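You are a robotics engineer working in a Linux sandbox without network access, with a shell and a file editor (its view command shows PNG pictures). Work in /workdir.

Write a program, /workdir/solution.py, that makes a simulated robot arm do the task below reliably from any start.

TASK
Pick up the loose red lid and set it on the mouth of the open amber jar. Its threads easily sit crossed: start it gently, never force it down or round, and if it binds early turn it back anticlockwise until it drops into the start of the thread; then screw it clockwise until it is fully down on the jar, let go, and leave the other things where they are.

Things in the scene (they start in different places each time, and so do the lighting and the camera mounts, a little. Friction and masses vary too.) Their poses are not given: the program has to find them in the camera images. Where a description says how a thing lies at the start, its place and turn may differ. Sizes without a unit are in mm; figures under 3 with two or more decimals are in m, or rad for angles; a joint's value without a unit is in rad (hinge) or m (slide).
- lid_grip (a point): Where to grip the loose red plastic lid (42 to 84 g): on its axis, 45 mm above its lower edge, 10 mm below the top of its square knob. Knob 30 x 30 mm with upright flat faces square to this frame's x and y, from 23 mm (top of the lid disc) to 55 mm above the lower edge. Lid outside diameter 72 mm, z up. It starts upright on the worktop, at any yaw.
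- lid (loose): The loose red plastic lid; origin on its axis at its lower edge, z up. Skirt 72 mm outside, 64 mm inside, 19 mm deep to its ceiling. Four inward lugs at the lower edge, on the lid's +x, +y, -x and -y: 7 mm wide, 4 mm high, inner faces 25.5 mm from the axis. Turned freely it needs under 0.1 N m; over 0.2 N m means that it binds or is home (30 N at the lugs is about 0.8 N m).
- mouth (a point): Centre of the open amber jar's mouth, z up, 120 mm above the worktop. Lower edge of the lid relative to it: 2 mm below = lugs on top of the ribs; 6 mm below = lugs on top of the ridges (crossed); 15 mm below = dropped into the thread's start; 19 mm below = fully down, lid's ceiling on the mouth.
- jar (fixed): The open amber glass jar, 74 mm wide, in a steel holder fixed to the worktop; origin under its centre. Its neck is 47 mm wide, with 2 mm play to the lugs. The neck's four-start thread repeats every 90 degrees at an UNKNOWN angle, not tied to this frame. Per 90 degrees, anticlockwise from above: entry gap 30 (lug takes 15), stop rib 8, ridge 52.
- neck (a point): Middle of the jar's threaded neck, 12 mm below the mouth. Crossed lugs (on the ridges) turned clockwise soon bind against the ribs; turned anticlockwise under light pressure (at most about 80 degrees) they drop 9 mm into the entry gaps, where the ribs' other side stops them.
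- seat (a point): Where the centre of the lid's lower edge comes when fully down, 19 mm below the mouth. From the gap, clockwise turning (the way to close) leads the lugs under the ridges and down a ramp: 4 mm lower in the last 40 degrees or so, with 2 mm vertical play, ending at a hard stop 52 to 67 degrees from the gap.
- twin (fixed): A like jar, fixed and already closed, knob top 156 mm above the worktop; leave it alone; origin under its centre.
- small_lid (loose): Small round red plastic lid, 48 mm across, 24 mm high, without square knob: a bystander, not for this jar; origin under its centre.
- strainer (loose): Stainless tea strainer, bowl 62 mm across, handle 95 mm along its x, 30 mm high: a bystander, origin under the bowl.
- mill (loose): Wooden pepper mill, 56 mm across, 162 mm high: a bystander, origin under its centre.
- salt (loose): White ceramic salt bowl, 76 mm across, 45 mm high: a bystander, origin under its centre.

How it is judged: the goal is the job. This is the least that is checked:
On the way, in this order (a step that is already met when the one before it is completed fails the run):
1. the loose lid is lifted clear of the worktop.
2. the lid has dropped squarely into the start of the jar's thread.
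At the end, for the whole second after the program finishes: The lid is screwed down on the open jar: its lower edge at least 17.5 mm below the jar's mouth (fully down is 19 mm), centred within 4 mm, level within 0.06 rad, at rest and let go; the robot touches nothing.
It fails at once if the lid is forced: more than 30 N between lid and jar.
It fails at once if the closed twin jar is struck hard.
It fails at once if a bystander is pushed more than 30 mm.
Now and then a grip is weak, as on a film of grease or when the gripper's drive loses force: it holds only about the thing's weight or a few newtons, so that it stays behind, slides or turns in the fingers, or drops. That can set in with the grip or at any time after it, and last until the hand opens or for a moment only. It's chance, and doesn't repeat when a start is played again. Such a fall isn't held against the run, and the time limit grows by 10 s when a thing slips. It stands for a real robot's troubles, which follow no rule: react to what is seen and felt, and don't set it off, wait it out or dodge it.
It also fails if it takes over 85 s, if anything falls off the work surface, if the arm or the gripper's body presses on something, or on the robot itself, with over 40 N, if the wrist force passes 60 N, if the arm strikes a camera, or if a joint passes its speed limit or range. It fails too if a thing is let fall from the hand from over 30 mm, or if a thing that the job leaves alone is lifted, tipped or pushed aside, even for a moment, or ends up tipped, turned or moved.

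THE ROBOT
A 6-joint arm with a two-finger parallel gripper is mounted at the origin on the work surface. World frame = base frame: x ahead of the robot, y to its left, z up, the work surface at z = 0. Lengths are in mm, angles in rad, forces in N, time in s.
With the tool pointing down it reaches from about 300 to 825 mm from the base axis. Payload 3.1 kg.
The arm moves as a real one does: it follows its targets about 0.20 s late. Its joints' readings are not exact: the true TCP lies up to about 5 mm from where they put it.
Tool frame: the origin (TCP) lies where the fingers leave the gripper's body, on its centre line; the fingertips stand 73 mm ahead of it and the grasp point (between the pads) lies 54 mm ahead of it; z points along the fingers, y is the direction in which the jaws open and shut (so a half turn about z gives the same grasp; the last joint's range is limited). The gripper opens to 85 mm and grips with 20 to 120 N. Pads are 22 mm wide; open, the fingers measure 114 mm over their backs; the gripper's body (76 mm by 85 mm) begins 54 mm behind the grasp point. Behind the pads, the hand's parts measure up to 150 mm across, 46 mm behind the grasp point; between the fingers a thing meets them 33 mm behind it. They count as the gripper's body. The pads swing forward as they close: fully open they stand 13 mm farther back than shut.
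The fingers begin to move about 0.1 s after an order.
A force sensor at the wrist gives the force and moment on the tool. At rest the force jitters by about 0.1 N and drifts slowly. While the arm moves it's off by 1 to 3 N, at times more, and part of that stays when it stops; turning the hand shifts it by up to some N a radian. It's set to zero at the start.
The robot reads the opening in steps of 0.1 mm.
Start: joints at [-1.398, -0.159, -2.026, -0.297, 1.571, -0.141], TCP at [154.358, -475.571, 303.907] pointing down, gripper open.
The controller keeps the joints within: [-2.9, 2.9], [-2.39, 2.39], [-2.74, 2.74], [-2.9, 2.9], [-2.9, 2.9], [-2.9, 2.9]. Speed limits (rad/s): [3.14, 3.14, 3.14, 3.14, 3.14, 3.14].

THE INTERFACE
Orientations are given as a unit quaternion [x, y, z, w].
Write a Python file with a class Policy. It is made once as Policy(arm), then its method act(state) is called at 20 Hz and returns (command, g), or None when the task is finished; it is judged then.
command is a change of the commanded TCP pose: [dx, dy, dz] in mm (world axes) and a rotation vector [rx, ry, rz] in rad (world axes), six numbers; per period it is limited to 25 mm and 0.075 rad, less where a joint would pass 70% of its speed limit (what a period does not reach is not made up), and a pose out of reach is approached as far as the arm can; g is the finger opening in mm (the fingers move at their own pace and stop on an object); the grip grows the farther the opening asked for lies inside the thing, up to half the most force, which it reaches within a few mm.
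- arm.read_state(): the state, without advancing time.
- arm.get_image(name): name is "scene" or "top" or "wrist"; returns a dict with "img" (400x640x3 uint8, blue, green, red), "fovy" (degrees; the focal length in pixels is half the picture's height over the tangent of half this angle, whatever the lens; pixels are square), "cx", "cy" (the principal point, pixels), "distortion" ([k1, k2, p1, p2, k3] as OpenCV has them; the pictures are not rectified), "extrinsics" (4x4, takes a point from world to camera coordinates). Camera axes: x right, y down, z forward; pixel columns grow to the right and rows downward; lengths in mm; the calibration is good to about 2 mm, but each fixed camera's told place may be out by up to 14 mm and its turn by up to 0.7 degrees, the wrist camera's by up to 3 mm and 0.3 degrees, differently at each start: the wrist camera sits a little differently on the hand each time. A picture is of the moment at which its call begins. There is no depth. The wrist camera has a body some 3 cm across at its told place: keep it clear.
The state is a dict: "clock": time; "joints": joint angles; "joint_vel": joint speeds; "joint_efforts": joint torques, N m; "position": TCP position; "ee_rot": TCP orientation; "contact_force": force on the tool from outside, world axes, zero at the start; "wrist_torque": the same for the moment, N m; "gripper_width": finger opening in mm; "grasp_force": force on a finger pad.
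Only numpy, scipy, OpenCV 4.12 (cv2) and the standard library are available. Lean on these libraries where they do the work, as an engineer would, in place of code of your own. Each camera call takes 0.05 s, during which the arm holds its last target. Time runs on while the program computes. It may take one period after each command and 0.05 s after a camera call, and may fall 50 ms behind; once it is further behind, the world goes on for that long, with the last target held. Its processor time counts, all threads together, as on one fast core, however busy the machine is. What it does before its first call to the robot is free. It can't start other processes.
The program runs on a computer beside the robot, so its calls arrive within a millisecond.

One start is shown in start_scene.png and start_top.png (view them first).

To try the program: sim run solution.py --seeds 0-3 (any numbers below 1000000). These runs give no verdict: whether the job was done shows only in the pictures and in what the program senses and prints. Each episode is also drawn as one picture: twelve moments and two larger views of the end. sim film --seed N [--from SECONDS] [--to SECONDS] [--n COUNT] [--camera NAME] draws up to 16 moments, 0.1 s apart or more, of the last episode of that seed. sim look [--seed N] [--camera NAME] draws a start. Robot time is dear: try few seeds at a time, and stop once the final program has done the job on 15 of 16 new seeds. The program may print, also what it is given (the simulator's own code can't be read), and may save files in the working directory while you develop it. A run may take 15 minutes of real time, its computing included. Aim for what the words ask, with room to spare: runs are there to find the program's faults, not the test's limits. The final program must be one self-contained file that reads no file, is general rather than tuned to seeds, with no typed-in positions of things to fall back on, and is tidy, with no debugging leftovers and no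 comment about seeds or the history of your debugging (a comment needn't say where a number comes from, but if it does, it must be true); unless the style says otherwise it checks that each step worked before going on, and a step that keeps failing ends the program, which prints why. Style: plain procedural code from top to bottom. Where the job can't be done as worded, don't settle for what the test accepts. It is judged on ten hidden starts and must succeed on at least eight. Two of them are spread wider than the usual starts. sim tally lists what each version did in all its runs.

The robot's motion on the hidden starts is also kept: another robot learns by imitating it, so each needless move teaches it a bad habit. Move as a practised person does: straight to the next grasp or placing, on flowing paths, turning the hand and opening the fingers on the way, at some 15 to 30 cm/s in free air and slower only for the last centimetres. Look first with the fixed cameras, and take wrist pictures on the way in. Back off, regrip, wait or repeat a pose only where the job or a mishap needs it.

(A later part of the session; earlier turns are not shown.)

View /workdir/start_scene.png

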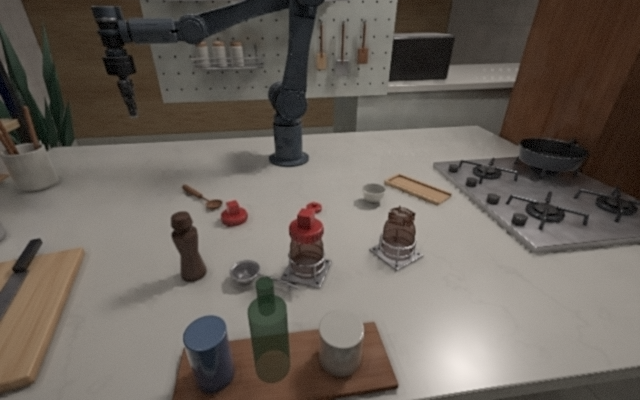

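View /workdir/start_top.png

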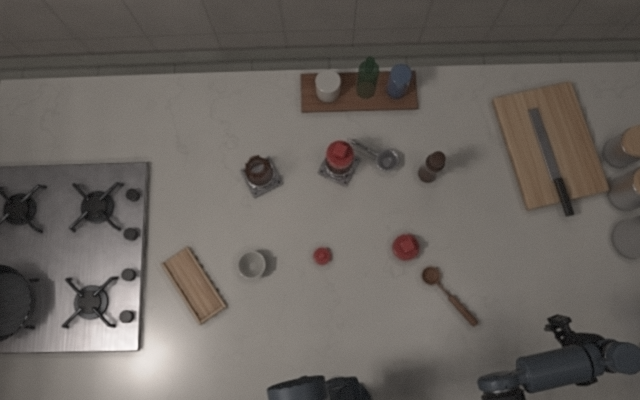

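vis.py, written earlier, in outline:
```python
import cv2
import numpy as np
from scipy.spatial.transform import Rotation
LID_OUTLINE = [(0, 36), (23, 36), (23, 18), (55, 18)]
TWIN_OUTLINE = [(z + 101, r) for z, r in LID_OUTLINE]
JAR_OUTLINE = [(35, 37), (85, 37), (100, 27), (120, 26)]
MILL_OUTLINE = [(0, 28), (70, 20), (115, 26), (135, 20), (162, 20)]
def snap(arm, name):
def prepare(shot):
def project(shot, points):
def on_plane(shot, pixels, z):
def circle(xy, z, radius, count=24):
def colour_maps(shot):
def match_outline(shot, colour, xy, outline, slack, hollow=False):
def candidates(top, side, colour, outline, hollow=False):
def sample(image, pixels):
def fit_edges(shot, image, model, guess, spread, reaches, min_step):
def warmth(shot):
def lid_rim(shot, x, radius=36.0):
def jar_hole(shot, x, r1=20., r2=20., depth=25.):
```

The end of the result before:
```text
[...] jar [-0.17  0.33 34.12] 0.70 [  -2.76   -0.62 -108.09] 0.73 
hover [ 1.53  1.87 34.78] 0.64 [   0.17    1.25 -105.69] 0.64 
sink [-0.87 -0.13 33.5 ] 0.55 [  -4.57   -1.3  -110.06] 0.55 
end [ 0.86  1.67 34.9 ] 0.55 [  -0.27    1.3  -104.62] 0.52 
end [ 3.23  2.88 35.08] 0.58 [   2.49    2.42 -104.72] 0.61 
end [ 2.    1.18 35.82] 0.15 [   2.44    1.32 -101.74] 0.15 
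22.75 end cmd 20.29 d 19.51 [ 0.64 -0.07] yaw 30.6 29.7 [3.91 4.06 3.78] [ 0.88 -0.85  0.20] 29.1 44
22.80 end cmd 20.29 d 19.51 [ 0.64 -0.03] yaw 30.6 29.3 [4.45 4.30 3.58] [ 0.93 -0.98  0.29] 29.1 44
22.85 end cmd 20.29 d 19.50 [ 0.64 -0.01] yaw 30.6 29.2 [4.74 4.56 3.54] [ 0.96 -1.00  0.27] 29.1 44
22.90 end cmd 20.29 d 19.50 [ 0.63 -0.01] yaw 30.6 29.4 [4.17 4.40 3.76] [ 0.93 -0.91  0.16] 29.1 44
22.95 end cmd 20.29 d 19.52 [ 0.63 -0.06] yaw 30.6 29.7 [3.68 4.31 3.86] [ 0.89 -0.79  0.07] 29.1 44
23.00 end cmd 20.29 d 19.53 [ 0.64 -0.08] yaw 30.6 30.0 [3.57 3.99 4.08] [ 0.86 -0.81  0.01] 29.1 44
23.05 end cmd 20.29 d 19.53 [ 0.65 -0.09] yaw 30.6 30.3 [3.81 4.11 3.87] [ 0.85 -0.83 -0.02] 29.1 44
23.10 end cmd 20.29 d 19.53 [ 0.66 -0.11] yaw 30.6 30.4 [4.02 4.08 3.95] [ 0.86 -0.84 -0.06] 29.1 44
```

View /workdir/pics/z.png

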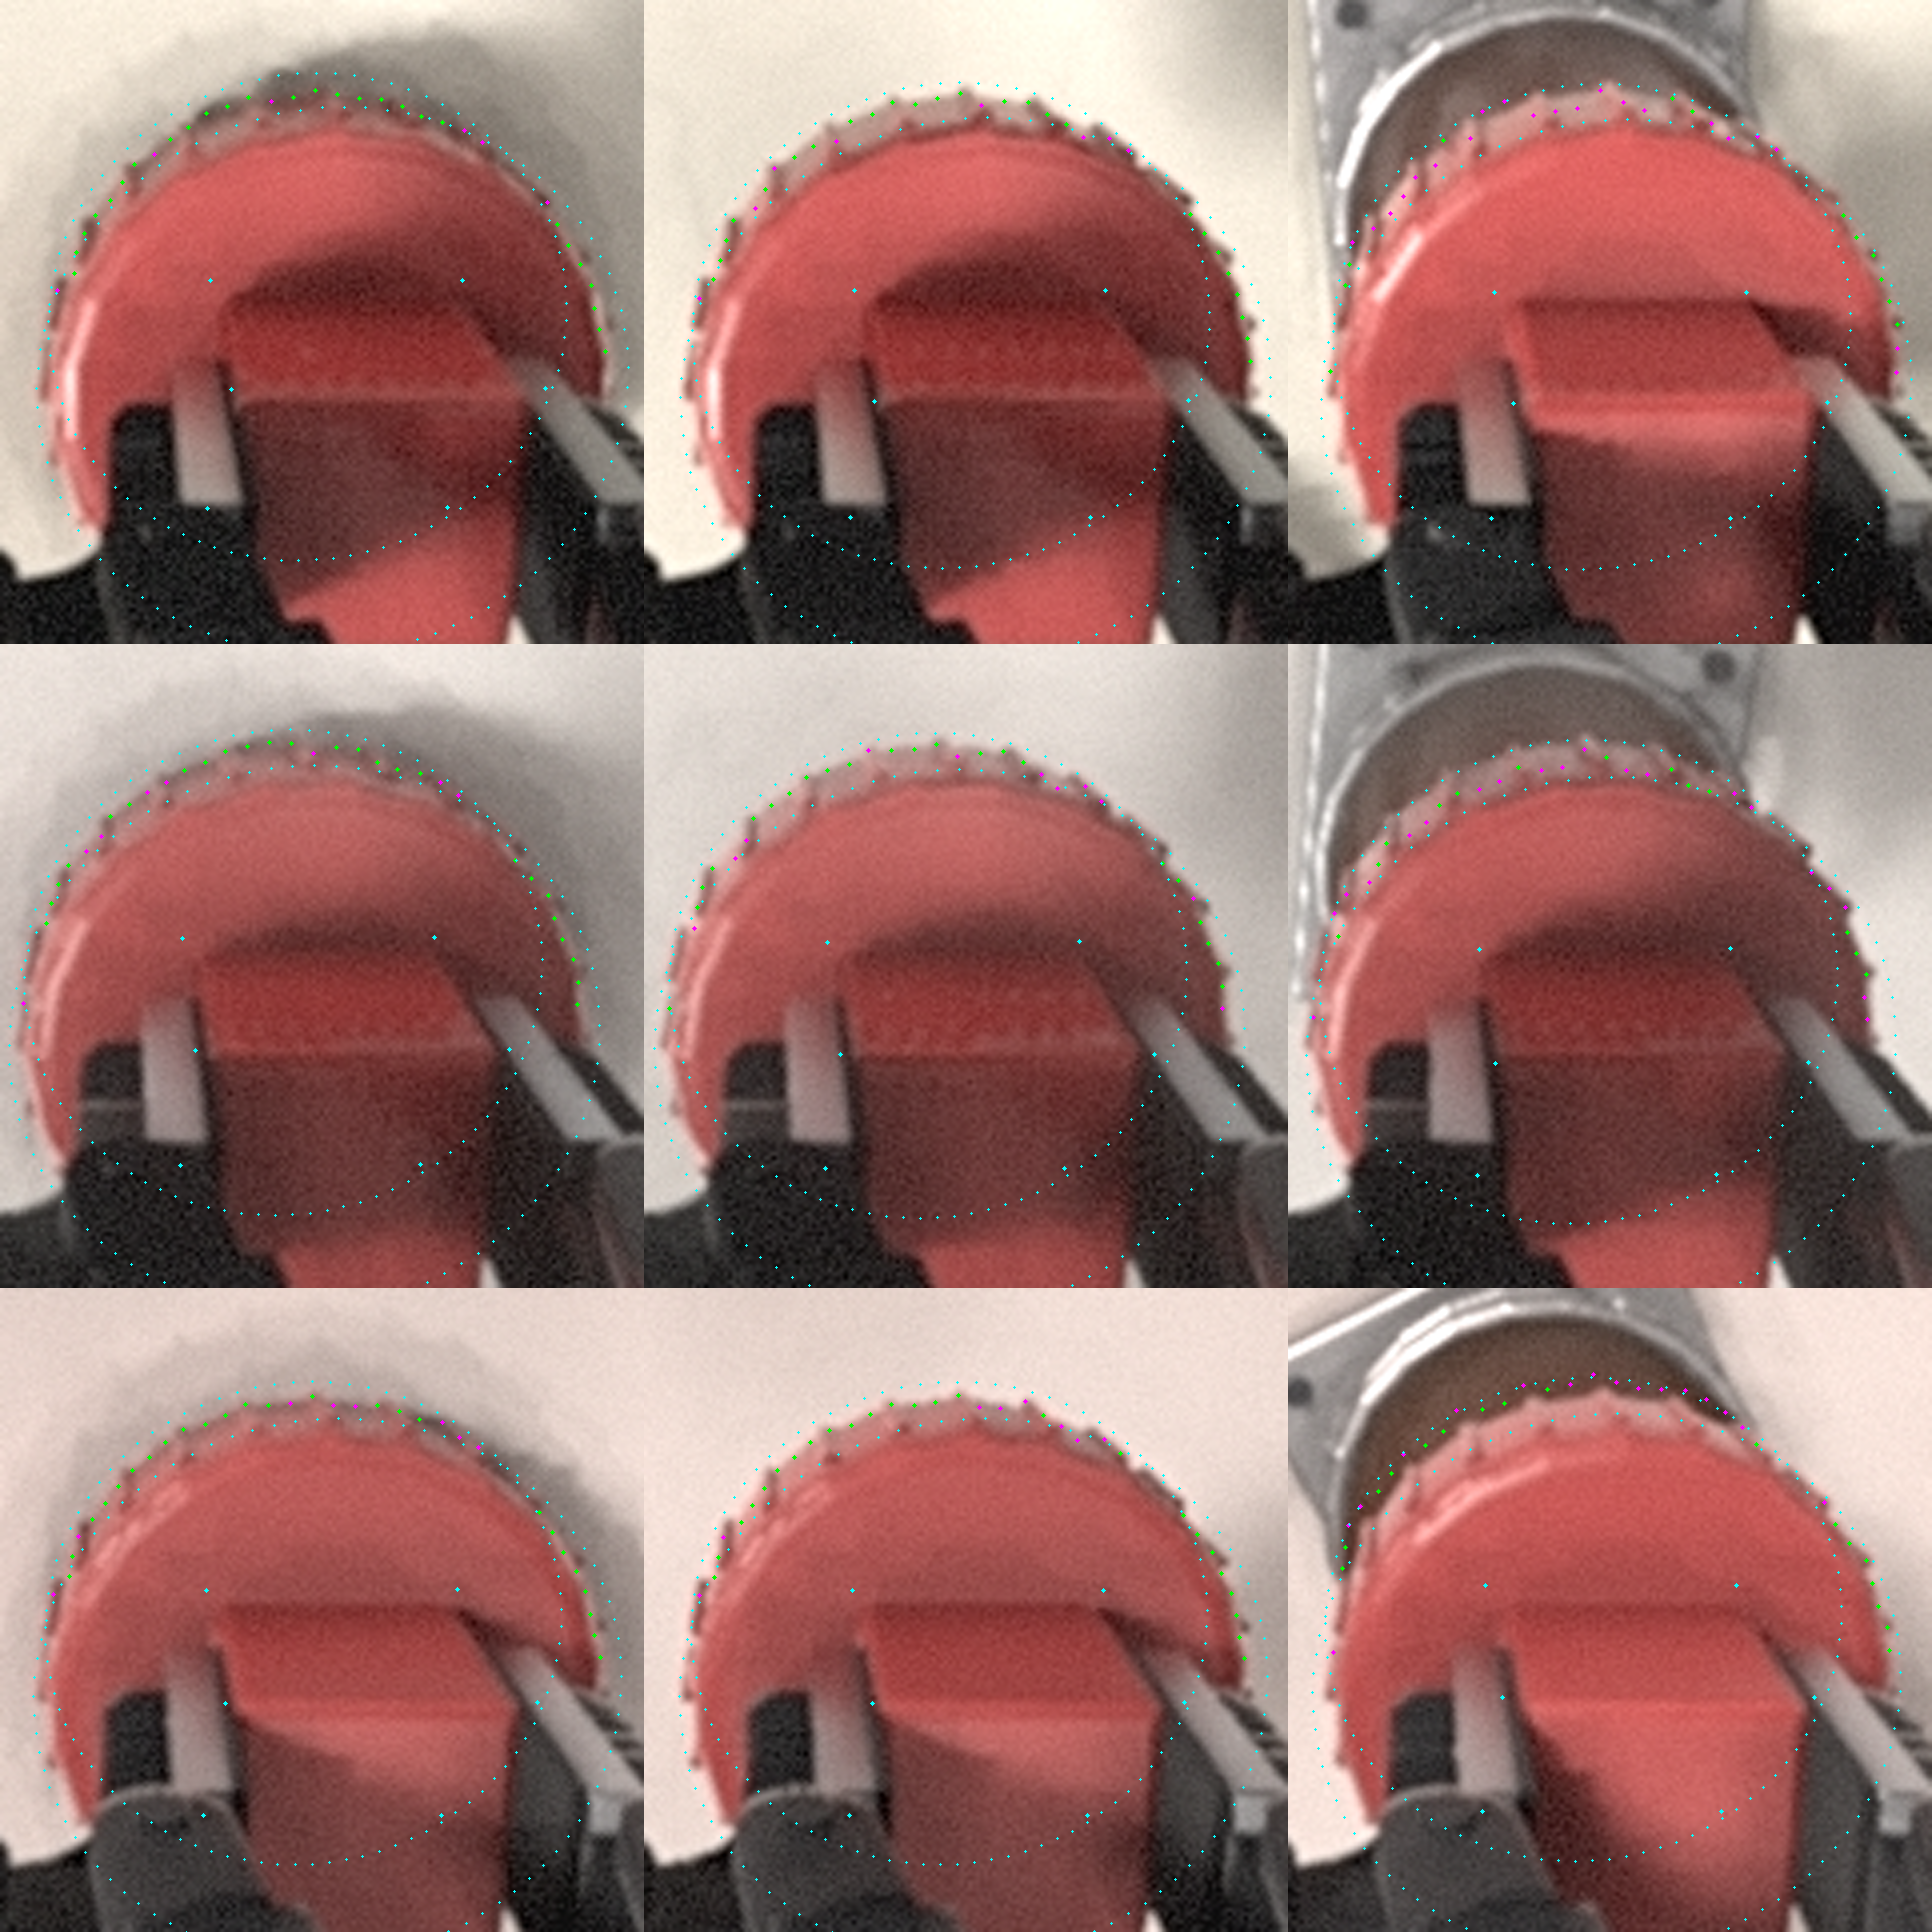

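```bash
cd /workdir; cat > v.py <<'E'
import pickle,time
from vis import *
np.set_printoptions(precision=2,suppress=True,linewidth=200)
ims=[]
ring=circle((0,0),0,1.,72)
for k in range(4):
  log,shots,info=pickle.load(open(f'data/p2_{k}.pkl','rb'))
  print(k)
  for i in range(6):
    s=prepare(shots[i]);red,_=warmth(s)
    x0,q=fit_edges(s,red,lambda x:lid_rim(s,np.r_[x[:2],0],x[2]),np.r_[info[0],35],[30,30,2],(25,8,3),.04)
    x,q=fit_edges(s,red,lambda x:(np.r_[x[:2],22]+x[2]*ring,ring),np.r_[x0[:2],34],[30,30,2],(5,3),.04)
    print('  ',x0,x,'%.2f'%q,s['pose'][:3,3]-np.r_[x[:2],0])
for k in range(3):
  log,shots,info=pickle.load(open(f'data/p3_{k}.pkl','rb'))
  print(k,info)
  for i,s in enumerate(shots[1:]):
    st=s['st'];R=Rotation.from_quat(st['ee_rot'])
    red,_=warmth(s)
    if i<2:
      x,q=fit_edges(s,red,lambda x:(np.r_[x[:2],22]+x[2]*ring,ring),np.r_[info[0],34],[30,30,3],(8,3),.04);print(x-np.r_[info[0],0],q);continue
    T=np.eye(4);T[:3,:3]=R.as_matrix()@np.diag([1,-1,-1]);T[:3,3]=st['position']
    h=dict(s);h['extrinsics']=s['extrinsics']@T;h['pose']=np.linalg.inv(h['extrinsics'])
    arc=ring[(ring[:,0]>0.05)|((ring[:,0]>-.35)&(ring[:,1]>0))]
    x,q=fit_edges(h,red,lambda x:(np.r_[x[:2],22-info[2]]+x[2]*arc,arc),[0,0,34],[5,5,3],(8,3),.04)
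    x2,q2=fit_edges(h,red,lambda x:(x+[0,0,22]+34*arc,arc),[0,0,-info[2]],[5,5,10],(8,3),.04)
    print(s['tag'],x,'%.2f'%q,x2,'%.2f'%q2,(st['position']+R.apply([0,0,info[2]]))[:2]-info[0] if s['tag']=='grasp' else '')
    if i in (3,4,len(shots)-4):
      c=np.array([365,230]);
      v=cv2.resize(cv2.getRectSubPix(cv2.cvtColor(np.clip(red*400,0,255).astype(np.uint8),8),(161,161),tuple(c*1.)),None,fx=4,fy=4,interpolation=cv2.INTER_CUBIC)
      for p,se,r in zip(*h['dbg']): cv2.circle(v,tuple(((p-c+80.5)*4).astype(int)),2,(0,255,0) if se and abs(r)<1.2 else (255,0,255),-1)
      for p in project(h,np.array([[x[0]+a,x[1]+b,z-info[2]] for a in (-15,15) for b in (-15,15) for z in (23,55)])): cv2.circle(v,tuple(((p-c+80.5)*4).astype(int)),2,(255,255,0),-1)
      ims.append(v)
cv2.imwrite('pics/z.png',np.vstack([np.hstack(ims[i:i+3]) for i in (0,3,6)]))
E
python3 v.py
```

View /workdir/pics/z.png

```text
0
   [ 514.77 -185.57   34.15] [ 514.46 -186.12   35.06] 0.86 [ -70.08 -125.53  339.06]
   [ 514.98 -185.     34.36] [ 515.01 -185.05   34.57] 1.00 [  9.16 -41.06 328.57]
   [ 515.53 -184.62   34.38] [ 515.58 -184.69   34.58] 1.00 [ 42.7   -8.01 325.04]
   [ 515.61 -184.63   34.32] [ 515.72 -184.58   34.59] 1.00 [ 50.38  -2.09 324.05]
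   [ 515.65 -184.55   34.23] [ 515.88 -184.54   34.57] 1.00 [ 55.24   4.44 298.13]
   [ 515.26 -184.8    33.5 ] [ 516.09 -184.4    34.42] 0.96 [ 60.18  17.66 244.59]
1
   [ 430.43 -149.22   34.12] [ 430.18 -150.01   35.08] 0.81 [ -41.4  -145.7   341.74]
   [ 429.93 -148.16   34.31] [ 430.02 -148.51   34.74] 0.99 [ 16.71 -55.58 331.93]
   [ 430.06 -147.73   34.45] [ 430.08 -147.73   34.68] 1.00 [ 40.04 -18.65 324.63]
   [ 430.11 -147.64   34.47] [ 430.16 -147.68   34.67] 1.00 [ 45.61 -12.23 324.05]
   [ 430.01 -147.54   34.32] [ 430.24 -147.51   34.72] 1.00 [ 50.71  -6.02 298.67]
   [ 430.2  -147.59   34.18] [ 430.6  -147.35   34.69] 0.97 [ 55.4    7.34 244.7 ]
2
   [ 519.86 -212.     33.96] [ 519.31 -212.52   34.91] 0.86 [ -80.66 -103.91  339.56]
   [ 519.48 -210.8    34.42] [ 519.45 -210.77   34.52] 1.00 [ -3.14 -21.67 328.57]
   [ 519.8  -210.18   34.47] [ 519.69 -210.22   34.55] 1.00 [ 29.64  10.23 325.05]
   [ 519.73 -210.09   34.37] [ 519.69 -210.14   34.51] 1.00 [ 37.18  15.99 324.06]
   [ 519.74 -210.03   34.17] [ 519.9  -210.03   34.46] 1.00 [ 41.99  22.41 298.18]
   [ 520.14 -209.7    34.07] [ 520.16 -209.61   34.48] 0.97 [ 46.89  35.39 244.61]
3
   [ 496.86 -236.17   33.87] [ 496.48 -236.92   34.77] 0.82 [ -59.44 -103.51  339.23]
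   [ 497.68 -235.62   34.3 ] [ 497.61 -235.53   34.42] 1.00 [ 17.34 -29.49 328.89]
   [ 497.67 -235.28   34.17] [ 497.9  -235.26   34.5 ] 0.99 [ 49.38  -2.02 325.08]
   [ 497.49 -235.33   33.99] [ 497.96 -235.19   34.52] 1.00 [ 56.65   3.12 324.07]
   [ 497.85 -234.98   33.9 ] [ 498.35 -234.74   34.47] 0.99 [ 61.14   9.15 298.  ]
   [ 498.29 -234.58   33.99] [ 498.42 -234.38   34.39] 0.89 [ 66.34  22.23 244.58]
0 (array([ 516.44, -184.2 ]), array([556.91, 209.87]), np.float64(102.14246189983537))
[-0.65 -0.17 34.62] 1.0
[-0.16  0.06 34.55] 0.9722222222222222
grasp [-1.2  -0.52 34.77] 0.70 [  0.27  -0.   -99.15] 0.70 [0.89 0.76]
grasp [-0.67  0.84 34.4 ] 0.70 [   0.11    1.14 -100.36] 0.70 [ 0.55 -0.25]
lift [-0.35  0.74 34.35] 0.80 [   0.27    0.96 -100.77] 0.80 
jar [-0.17  0.82 34.38] 0.68 [   0.47    1.05 -100.65] 0.68 
jar [-0.71  0.77 34.81] 0.65 [   0.59    0.97 -100.02] 0.62 
jar [-0.92  0.93 35.11] 0.72 [  1.15   1.67 -97.7 ] 0.72 
jar [-0.99  0.71 34.91] 0.62 [  0.76   1.35 -98.25] 0.62 
jar [-0.24  0.36 34.25] 0.68 [   0.26    0.55 -100.99] 0.68 
hover [-0.2   0.6  34.29] 0.75 [   0.35    0.81 -100.89] 0.75 
hold [-0.56  0.98 34.68] 0.65 [   0.54    1.11 -100.36] 0.75 
stop [ 1.02  0.45 33.99] 0.55 [   0.99    0.54 -102.  ] 0.55 
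end [-0.44  0.86 34.76] 0.65 [  0.78   1.08 -99.98] 0.65 
end [ 0.57  0.95 34.95] 0.68 [  2.33   1.59 -98.26] 0.70 
end [ 0.86 -0.41 34.21] 0.05 [   1.16   -0.14 -103.09] 0.05 
1 (array([ 521.41, -211.36]), array([593.27,  80.23]), np.float64(102.07173759999361))
[-0.82 -1.17 34.55] 1.0
[-0.25 -0.21 34.43] 0.9583333333333334
grasp [-0.65  0.8  34.55] 0.53 [  0.45   1.15 -99.52] 0.55 [ 0.36 -0.16]
grasp [-0.16  0.93 34.19] 0.75 [   0.16    0.96 -101.5 ] 0.75 [ 0.45 -0.3 ]
lift [ 0.07  0.68 34.07] 0.70 [   0.21    0.73 -101.8 ] 0.70 
jar [ 0.01  0.89 34.26] 0.75 [   0.56    1.12 -100.61] 0.78 
jar [-0.09  0.8  34.16] 0.70 [   0.18    0.86 -101.36] 0.72 
jar [-0.04  0.86 34.23] 0.72 [   0.42    0.99 -100.98] 0.75 
hover [-0.16  0.71 34.2 ] 0.70 [   0.27    0.9  -101.08] 0.70 
sink [ 0.33  1.08 34.14] 0.62 [   0.76    1.28 -101.46] 0.62 
end [ 0.07  0.88 34.08] 0.75 [   0.32    0.95 -101.53] 0.72 
end [ 0.32  0.42 35.14] 0.57 [  2.49   1.13 -97.45] 0.57 
end [ 1.51  0.15 34.3 ] 0.05 [   2.35   -0.62 -105.48] 0.07 
2 (array([ 500.63, -233.95]), array([540.02, 289.32]), np.float64(102.03288077567596))
[ 0.03 -0.73 34.61] 1.0
[-0.15 -0.02 34.47] 0.8333333333333334
grasp [-0.36  1.32 34.68] 0.53 [  1.27   2.2  -97.84] 0.55 [ 0.14 -0.35]
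grasp [ 0.41  1.35 34.07] 0.62 [   0.52    1.38 -101.82] 0.62 [ 0.34 -0.44]
lift [ 0.38  1.38 34.29] 0.60 [   0.97    1.56 -100.78] 0.60 
jar [ 3.54  1.67 33.79] 0.42 [   3.21    1.64 -103.15] 0.40 
jar [ 2.88  1.26 33.78] 0.47 [   2.53    1.12 -103.05] 0.47 
jar [ 3.63  1.72 33.75] 0.40 [   3.21    1.55 -103.07] 0.40 
hover [ 2.28  1.36 33.66] 0.50 [   1.56    1.12 -103.7 ] 0.55 
sink [ 1.23  0.68 33.86] 0.62 [   0.74    0.61 -103.12] 0.62 
end [ 1.16  1.1  33.88] 0.57 [   0.94    0.97 -102.97] 0.55 
end [ 1.96  2.55 34.86] 0.50 [  3.68   3.25 -98.05] 0.60 
end [ 1.28  0.37 34.73] 0.05 [   1.82    1.39 -103.  ] 0.05
```

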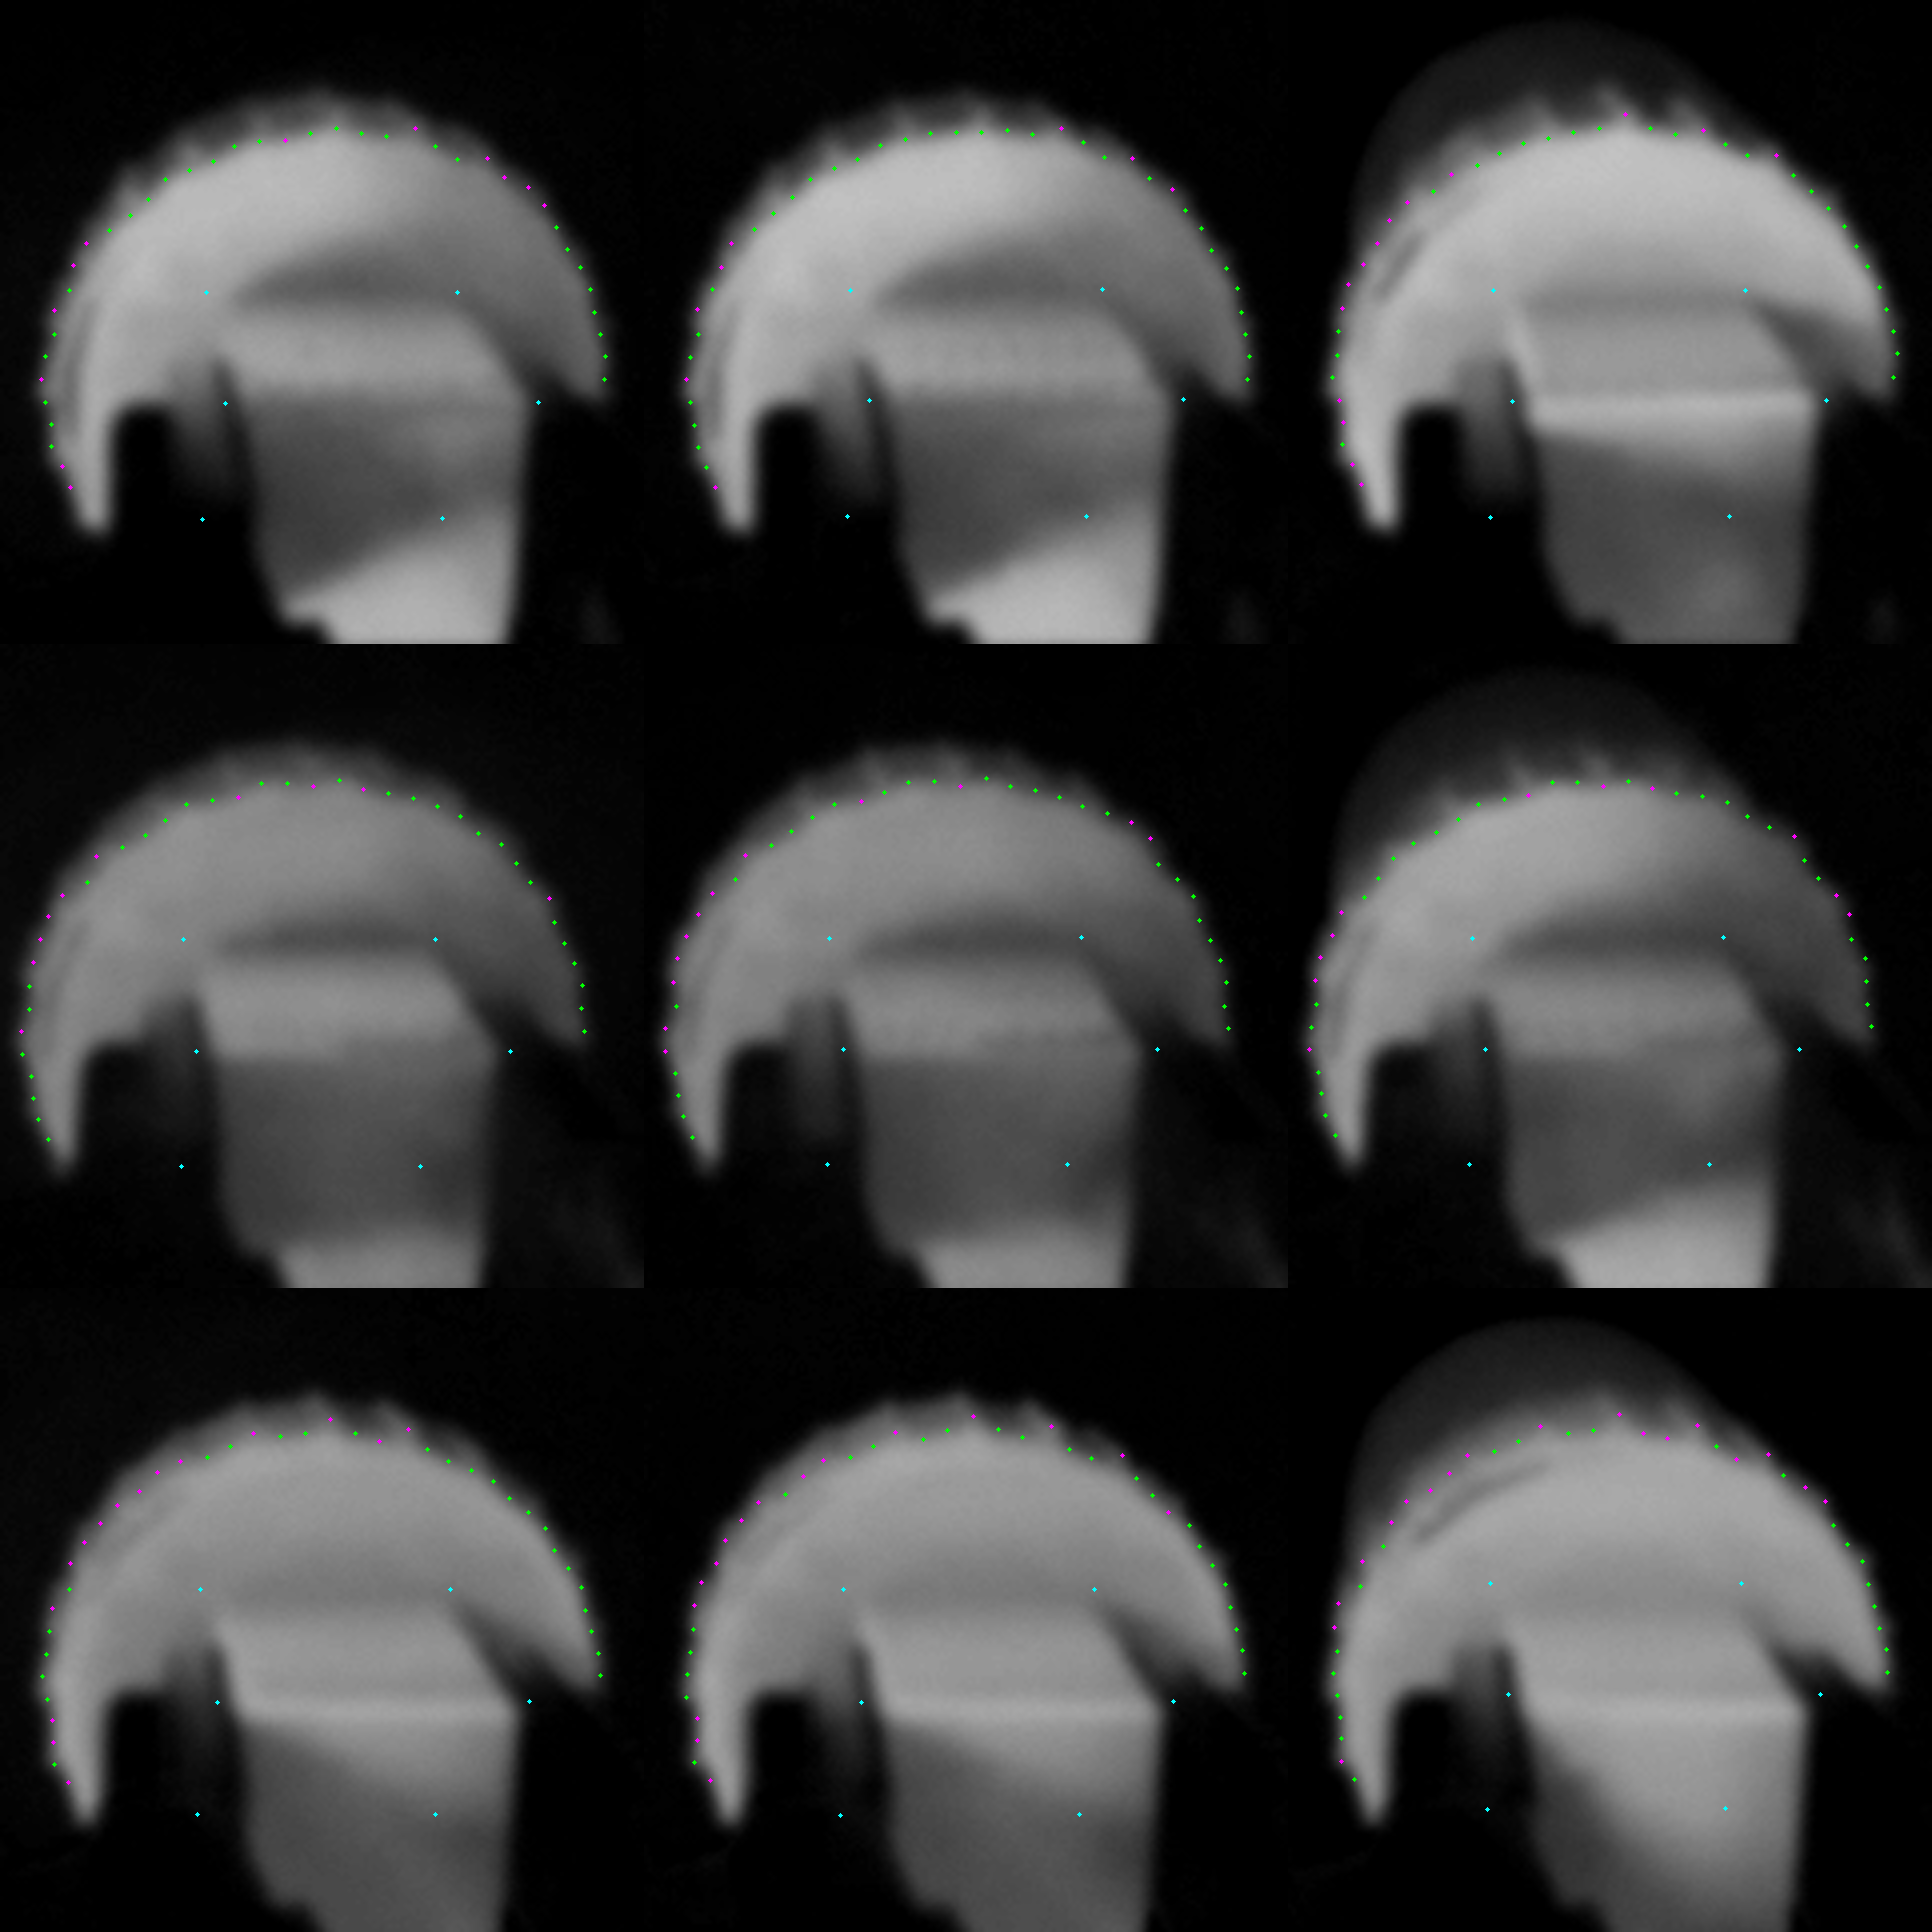

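```bash
cd /workdir; cat > v.py <<'E'
import pickle,time
from vis import *
np.set_printoptions(precision=2,suppress=True,linewidth=200)
ring=circle((0,0),0,1.,72)
rows=[]
for k in range(3):
  log,shots,info=pickle.load(open(f'data/p3_{k}.pkl','rb'))
  print(k,info);j=info[1];row=[]
  for i,s in enumerate(shots):
    if i<6: continue
    G=np.stack(np.meshgrid(np.arange(-70,70.1,.5),np.arange(-70,70.1,.5)),-1)
    P=np.concatenate([G+j,np.full(G.shape[:2]+(1,),5)],-1)
    v=sample(s['img'],project(s,P));g=np.log(v[...,1].astype(np.float32)+10)
    d=cv2.GaussianBlur(g,(0,0),9)-cv2.GaussianBlur(g,(0,0),4)
    r=np.linalg.norm(G,axis=-1)
    m=(d==cv2.dilate(d,np.ones((21,21))))&(d>.15)&(r>48)&(r<58)
    B=G[m];B=B[np.argsort(np.arctan2(B[:,1],B[:,0]))]
    red,gg=warmth(s);o=''
    if s['tag']=='jar':
      x,q=fit_edges(s,np.log(gg+.05)-3*red,lambda x:jar_hole(s,np.r_[x[:2],115],x[2],x[2],20),np.r_[j,21.5],[30,30,2],(5,3),.1);o=(x-np.r_[j,0],q)
    if i==len(shots)-1:
      x,q=fit_edges(s,red,lambda x:(x+34.5*ring,ring),np.r_[j,122],[30,30,1],(8,3),.04);o=(x-np.r_[j,0],q)
    print(s['tag'],s['pose'][:3,3]-np.r_[j,0],B.ravel(),B.mean(0) if len(B)==4 else '',o)
    for b in B: cv2.circle(v,tuple(((b+70)*2).astype(int)),2,(0,255,0),-1)
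    row.append(v)
  rows.append(np.hstack(row[:3]+row[-6:-2]))
cv2.imwrite('pics/z.png',np.vstack(rows))
E
python3 v.py
```

View /workdir/pics/z.png

```text
0 (array([ 516.44, -184.2 ]), array([556.91, 209.87]), np.float64(102.14246189983537))
jar [  7.21 -12.3  339.31] [-52.5  -5.5   4.5 -50.5  50.5   5.5]  (array([-0.31,  0.47, 21.99]), np.float64(0.9722222222222222))
jar [  1.09 -21.41 317.68] [-52.5  -5.5   4.5 -50.5  50.5   5.5  34.5  34.5  25.5  42.   -6.   51.  -23.5  45.5 -34.5  33.5]  (array([-0.16,  0.23, 22.14]), np.float64(0.7916666666666666))
jar [-20.21   0.94 318.34] [-52.   -5.5   4.  -51.   33.5 -35.   42.  -25.5  50.    5.5  45.   22.5  -6.5  51.5]  (array([-2.03, -0.5 , 20.51]), np.float64(0.6527777777777778))
jar [ -0.98  19.05 318.  ] [-52.5  -5.5   4.5 -50.5  50.5   5.5  -6.5  51.5] [-1.    0.25] (array([-0.75,  1.37, 20.95]), np.float64(0.6111111111111112))
jar [  1.56  -2.32 318.06] [-52.5  -5.5   4.5 -51.   51.    5.5  -6.   52. ] [-0.75  0.25] (array([ 0.01,  0.02, 22.08]), np.float64(0.9861111111111112))
hover [ 39.18  60.02 296.11] [-50.  -28.   27.  -45.   50.5   6.   -6.   52. ] [ 5.38 -3.75] 
hold [ 40.86  57.87 287.76] [-45.  -27.   50.5   6.   -6.   51.5 -52.5  13. ] [-13.25  10.88] 
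stop [-49.18  51.91 280.19] [-51.   -5.5  -5.   51.5]  
end [ 26.25  66.54 270.98] [ 50.5   5.5  -6.   51.5 -51.5   5. ]  
end [ 26.    65.26 269.31] [50.5  5.5 -6.  51.5]  
end [ 26.54  64.99 317.54] [ 17.  -45.   50.5   5.5  -6.   51.5]  (array([ -0.41,   1.29, 122.12]), np.float64(0.8472222222222222))
1 (array([ 521.41, -211.36]), array([593.27,  80.23]), np.float64(102.07173759999361))
jar [-11.2    6.33 342.  ] [  8.   51.  -51.5   8. ]  (array([ 0.98, -1.08, 21.17]), np.float64(0.9027777777777778))
jar [ 25.41  22.31 318.08] [-49.5 -12.    7.  -49.   50.   -8.5   8.   51. ] [ 3.88 -4.62] (array([-0.94, -1.37, 20.81]), np.float64(0.6527777777777778))
jar [  2.59  -5.43 318.03] [ 50.5  -8.5 -52.    8. ]  (array([-0.  ,  0.02, 21.59]), np.float64(0.9722222222222222))
hover [ 42.58  55.96 309.97] [ 24.5 -49.   50.   -8.5   8.   51. ]  
sink [-29.74  63.88 274.21] [  7.5  51.5 -52.    8.5]  
end [ 35.31  61.17 270.41] [-55. -18.  50.  -8.   8.  51.]  
end [ 34.53  60.51 267.79] [ 33. -46.  50.  -8.   8.  51.]  
end [ 34.85  60.49 316.17] [50. -8.  8. 51.]  (array([ -0.23,   0.43, 121.49]), np.float64(0.8333333333333334))
2 (array([ 500.63, -233.95]), array([540.02, 289.32]), np.float64(102.03288077567596))
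jar [ 12.31 -14.89 338.6 ] [-50.  -10.5  10.5 -50.   50.5  10.5 -14.5  47.  -28.5  39. ]  (array([-0.11,  1.16, 20.9 ]), np.float64(0.6666666666666666))
jar [ 27.72  24.71 319.16] [-48.  -16.   10.  -50.   50.5  11.  -10.5  51. ] [ 0.5 -1. ] (array([-0.68, -0.3 , 20.83]), np.float64(0.6805555555555556))
jar [  4.26   1.88 318.67] [-51.  -10.5  10.  -50.5  50.5  10.5 -10.5  50.5] [-0.25  0.  ] (array([ 0.  , -0.  , 21.59]), np.float64(1.0))
hover [ 42.32  58.95 310.41] [ 50.5  11.5 -10.5  51.5]  
sink [-24.07  69.6  274.84] [-51.   -9.   49.5  12.5 -11.5  52. ]  
end [ 46.74  55.55 271.  ] [-56.5 -10.5  50.5  11.5 -10.5  51. ]  
end [ 46.45  54.39 268.45] [-54.5  -9.  -52.  -17.5  50.5  11.5 -10.5  51.5] [-16.62   9.12] 
end [ 46.61  54.73 316.62] [ 50.5  11.  -10.5  51. ]  (array([  0.98,   1.12, 121.95]), np.float64(0.7361111111111112))
```

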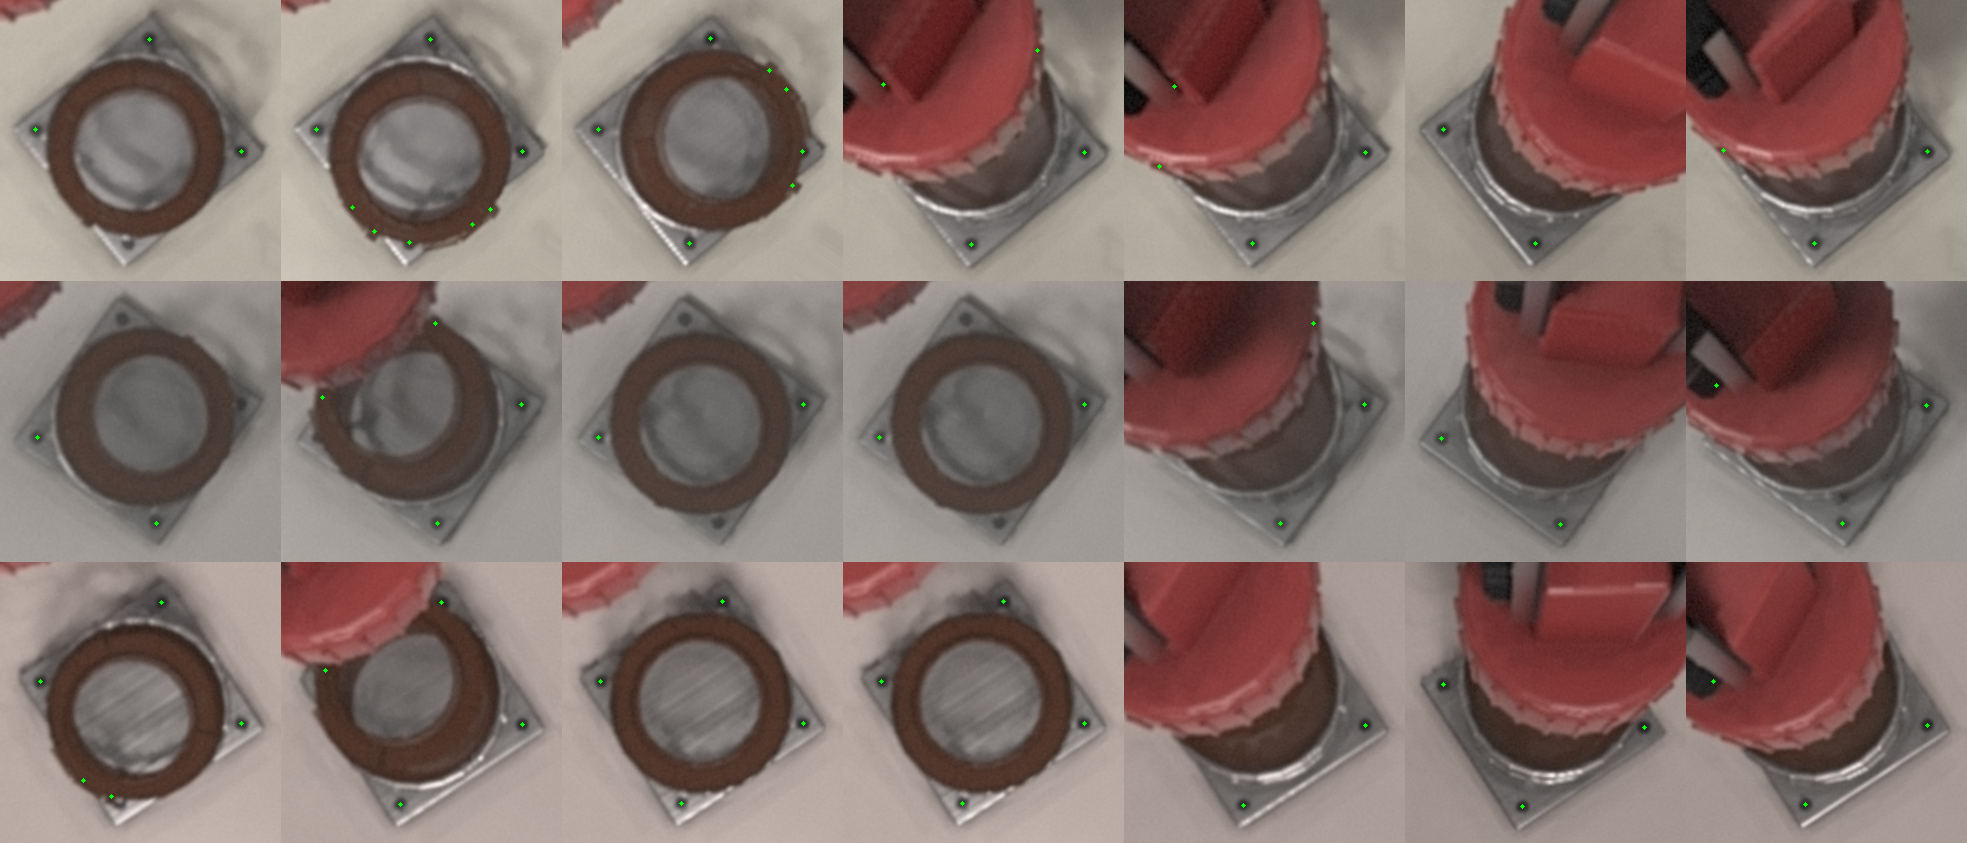

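```bash
cd /workdir; cat > v.py <<'E'
import pickle,time
from vis import *
np.set_printoptions(precision=2,suppress=True,linewidth=200,floatmode='fixed',sign=' ')
ring=circle((0,0),0,1.,72)
for k in range(3):
  log,shots,info=pickle.load(open(f'data/p3_{k}.pkl','rb'))
  j=info[1]
  for i,s in enumerate(shots):
    if i<6 or s['tag']!='jar': continue
    red,g=warmth(s);L=np.log(g+.05);o=[]
    amber=np.clip(red/(g+.05),0,.5)
    for im,m,r in ((L,lambda x:jar_hole(s,np.r_[x[:2],120],x[2],x[2],30),21.5),(L-3*red,lambda x:jar_hole(s,np.r_[x[:2],120],x[2],x[2],30),21.5),
       (-amber,lambda x:jar_hole(s,np.r_[x[:2],120],x[2],x[2],30),22),(-amber,lambda x:(np.r_[x[:2],100]+x[2]*ring,ring),22),
       (-L,lambda x:(np.r_[x[:2],80]+x[2]*ring,ring),37),(amber,lambda x:(np.r_[x[:2],80]+x[2]*ring,ring),37)):
      x,q=fit_edges(s,im,m,np.r_[j+[1.5,-1],r],[30,30,2],(5,3),.04);o.append('%s %.2f'%(x-np.r_[j,0],q))
    print(np.round(s['pose'][:2,3]-j).astype(int),'\t',*o)
E
python3 v.py
```

```text
[  7 -12] 	 [-0.32  0.64 22.60] 0.99 [-0.45  0.76 22.44] 0.97 [-0.44  0.55 23.03] 0.99 [-0.16  0.03 22.11] 1.00 [-0.19  0.10 34.49] 0.96 [-0.17  0.14 33.80] 0.96
[  1 -21] 	 [ 0.21 -0.69 21.51] 0.60 [ 0.09 -0.39 21.80] 0.56 [-0.12  0.75 22.96] 0.99 [-0.07 -0.23 21.96] 0.99 [  0.03   0.46  35.06] 0.64 [-0.25 -0.19 33.89] 0.89
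[-20   1] 	 [-1.24 -0.67 21.24] 0.58 [ 1.05 -0.57 22.13] 0.43 [ 0.41 -0.13 22.91] 0.81 [-0.48 -0.02 21.94] 0.82 [-0.40 -0.60 35.32] 0.57 [-0.68 -0.63 34.65] 0.65
[-1 19] 	 [-0.42  0.91 21.64] 0.68 [-0.30  0.92 21.57] 0.65 [-0.17 -0.18 22.73] 0.83 [-0.19  0.72 21.72] 0.79 [-0.39  0.41 34.76] 0.88 [-0.27  0.45 34.20] 0.94
[ 2 -2] 	 [  0.00   0.05  22.63] 0.99 [-0.04  0.08 22.58] 0.99 [-0.06  0.03 22.94] 0.94 [ 0.03 -0.07 21.93] 0.94 [-0.28 -0.11 34.76] 0.97 [-0.20  0.17 33.87] 0.96
[-11   6] 	 [ 1.28 -1.30 21.63] 0.89 [ 1.22 -1.24 21.59] 0.92 [ 0.97 -1.13 21.92] 0.94 [ 0.48 -0.87 21.07] 0.94 [-0.50 -0.28 34.81] 0.90 [-0.45 -0.10 34.08] 0.92
[ 25  22] 	 [-0.40 -1.51 20.87] 0.51 [-1.07 -1.83 21.46] 0.61 [-0.04 -0.68 20.45] 0.53 [-1.25 -1.63 20.74] 0.58 [  0.91   0.68  34.87] 0.68 [  0.66   0.27  34.39] 0.50
[ 3 -5] 	 [  0.01   0.06  22.15] 0.97 [-0.05  0.11 22.08] 0.97 [-0.20  0.06 22.35] 0.97 [-0.09 -0.18 21.38] 0.97 [ 0.04 -0.71 34.73] 0.92 [-0.05 -0.46 33.95] 0.96
[ 12 -15] 	 [-0.41  1.42 21.34] 0.67 [-0.32  1.45 21.26] 0.71 [  0.43   1.02  22.34] 0.85 [  1.00   0.45  21.47] 0.88 [  0.93   0.45  34.32] 0.93 [  0.89   0.51  33.74] 0.93
[ 28  25] 	 [-0.91 -0.67 21.53] 0.64 [-0.68 -0.58 21.31] 0.65 [-0.77 -0.69 21.85] 0.60 [  0.79   0.90  21.16] 0.49 [  2.27   0.52  35.86] 0.53 [  1.46   1.09  34.63] 0.60
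[ 4  2] 	 [-0.09 -0.14 22.13] 1.00 [-0.11 -0.03 22.06] 1.00 [-0.01 -0.01 22.58] 0.96 [  0.18   0.10  21.60] 0.96 [  0.42   0.44  34.52] 0.96 [  0.41   0.48  33.85] 1.00
```

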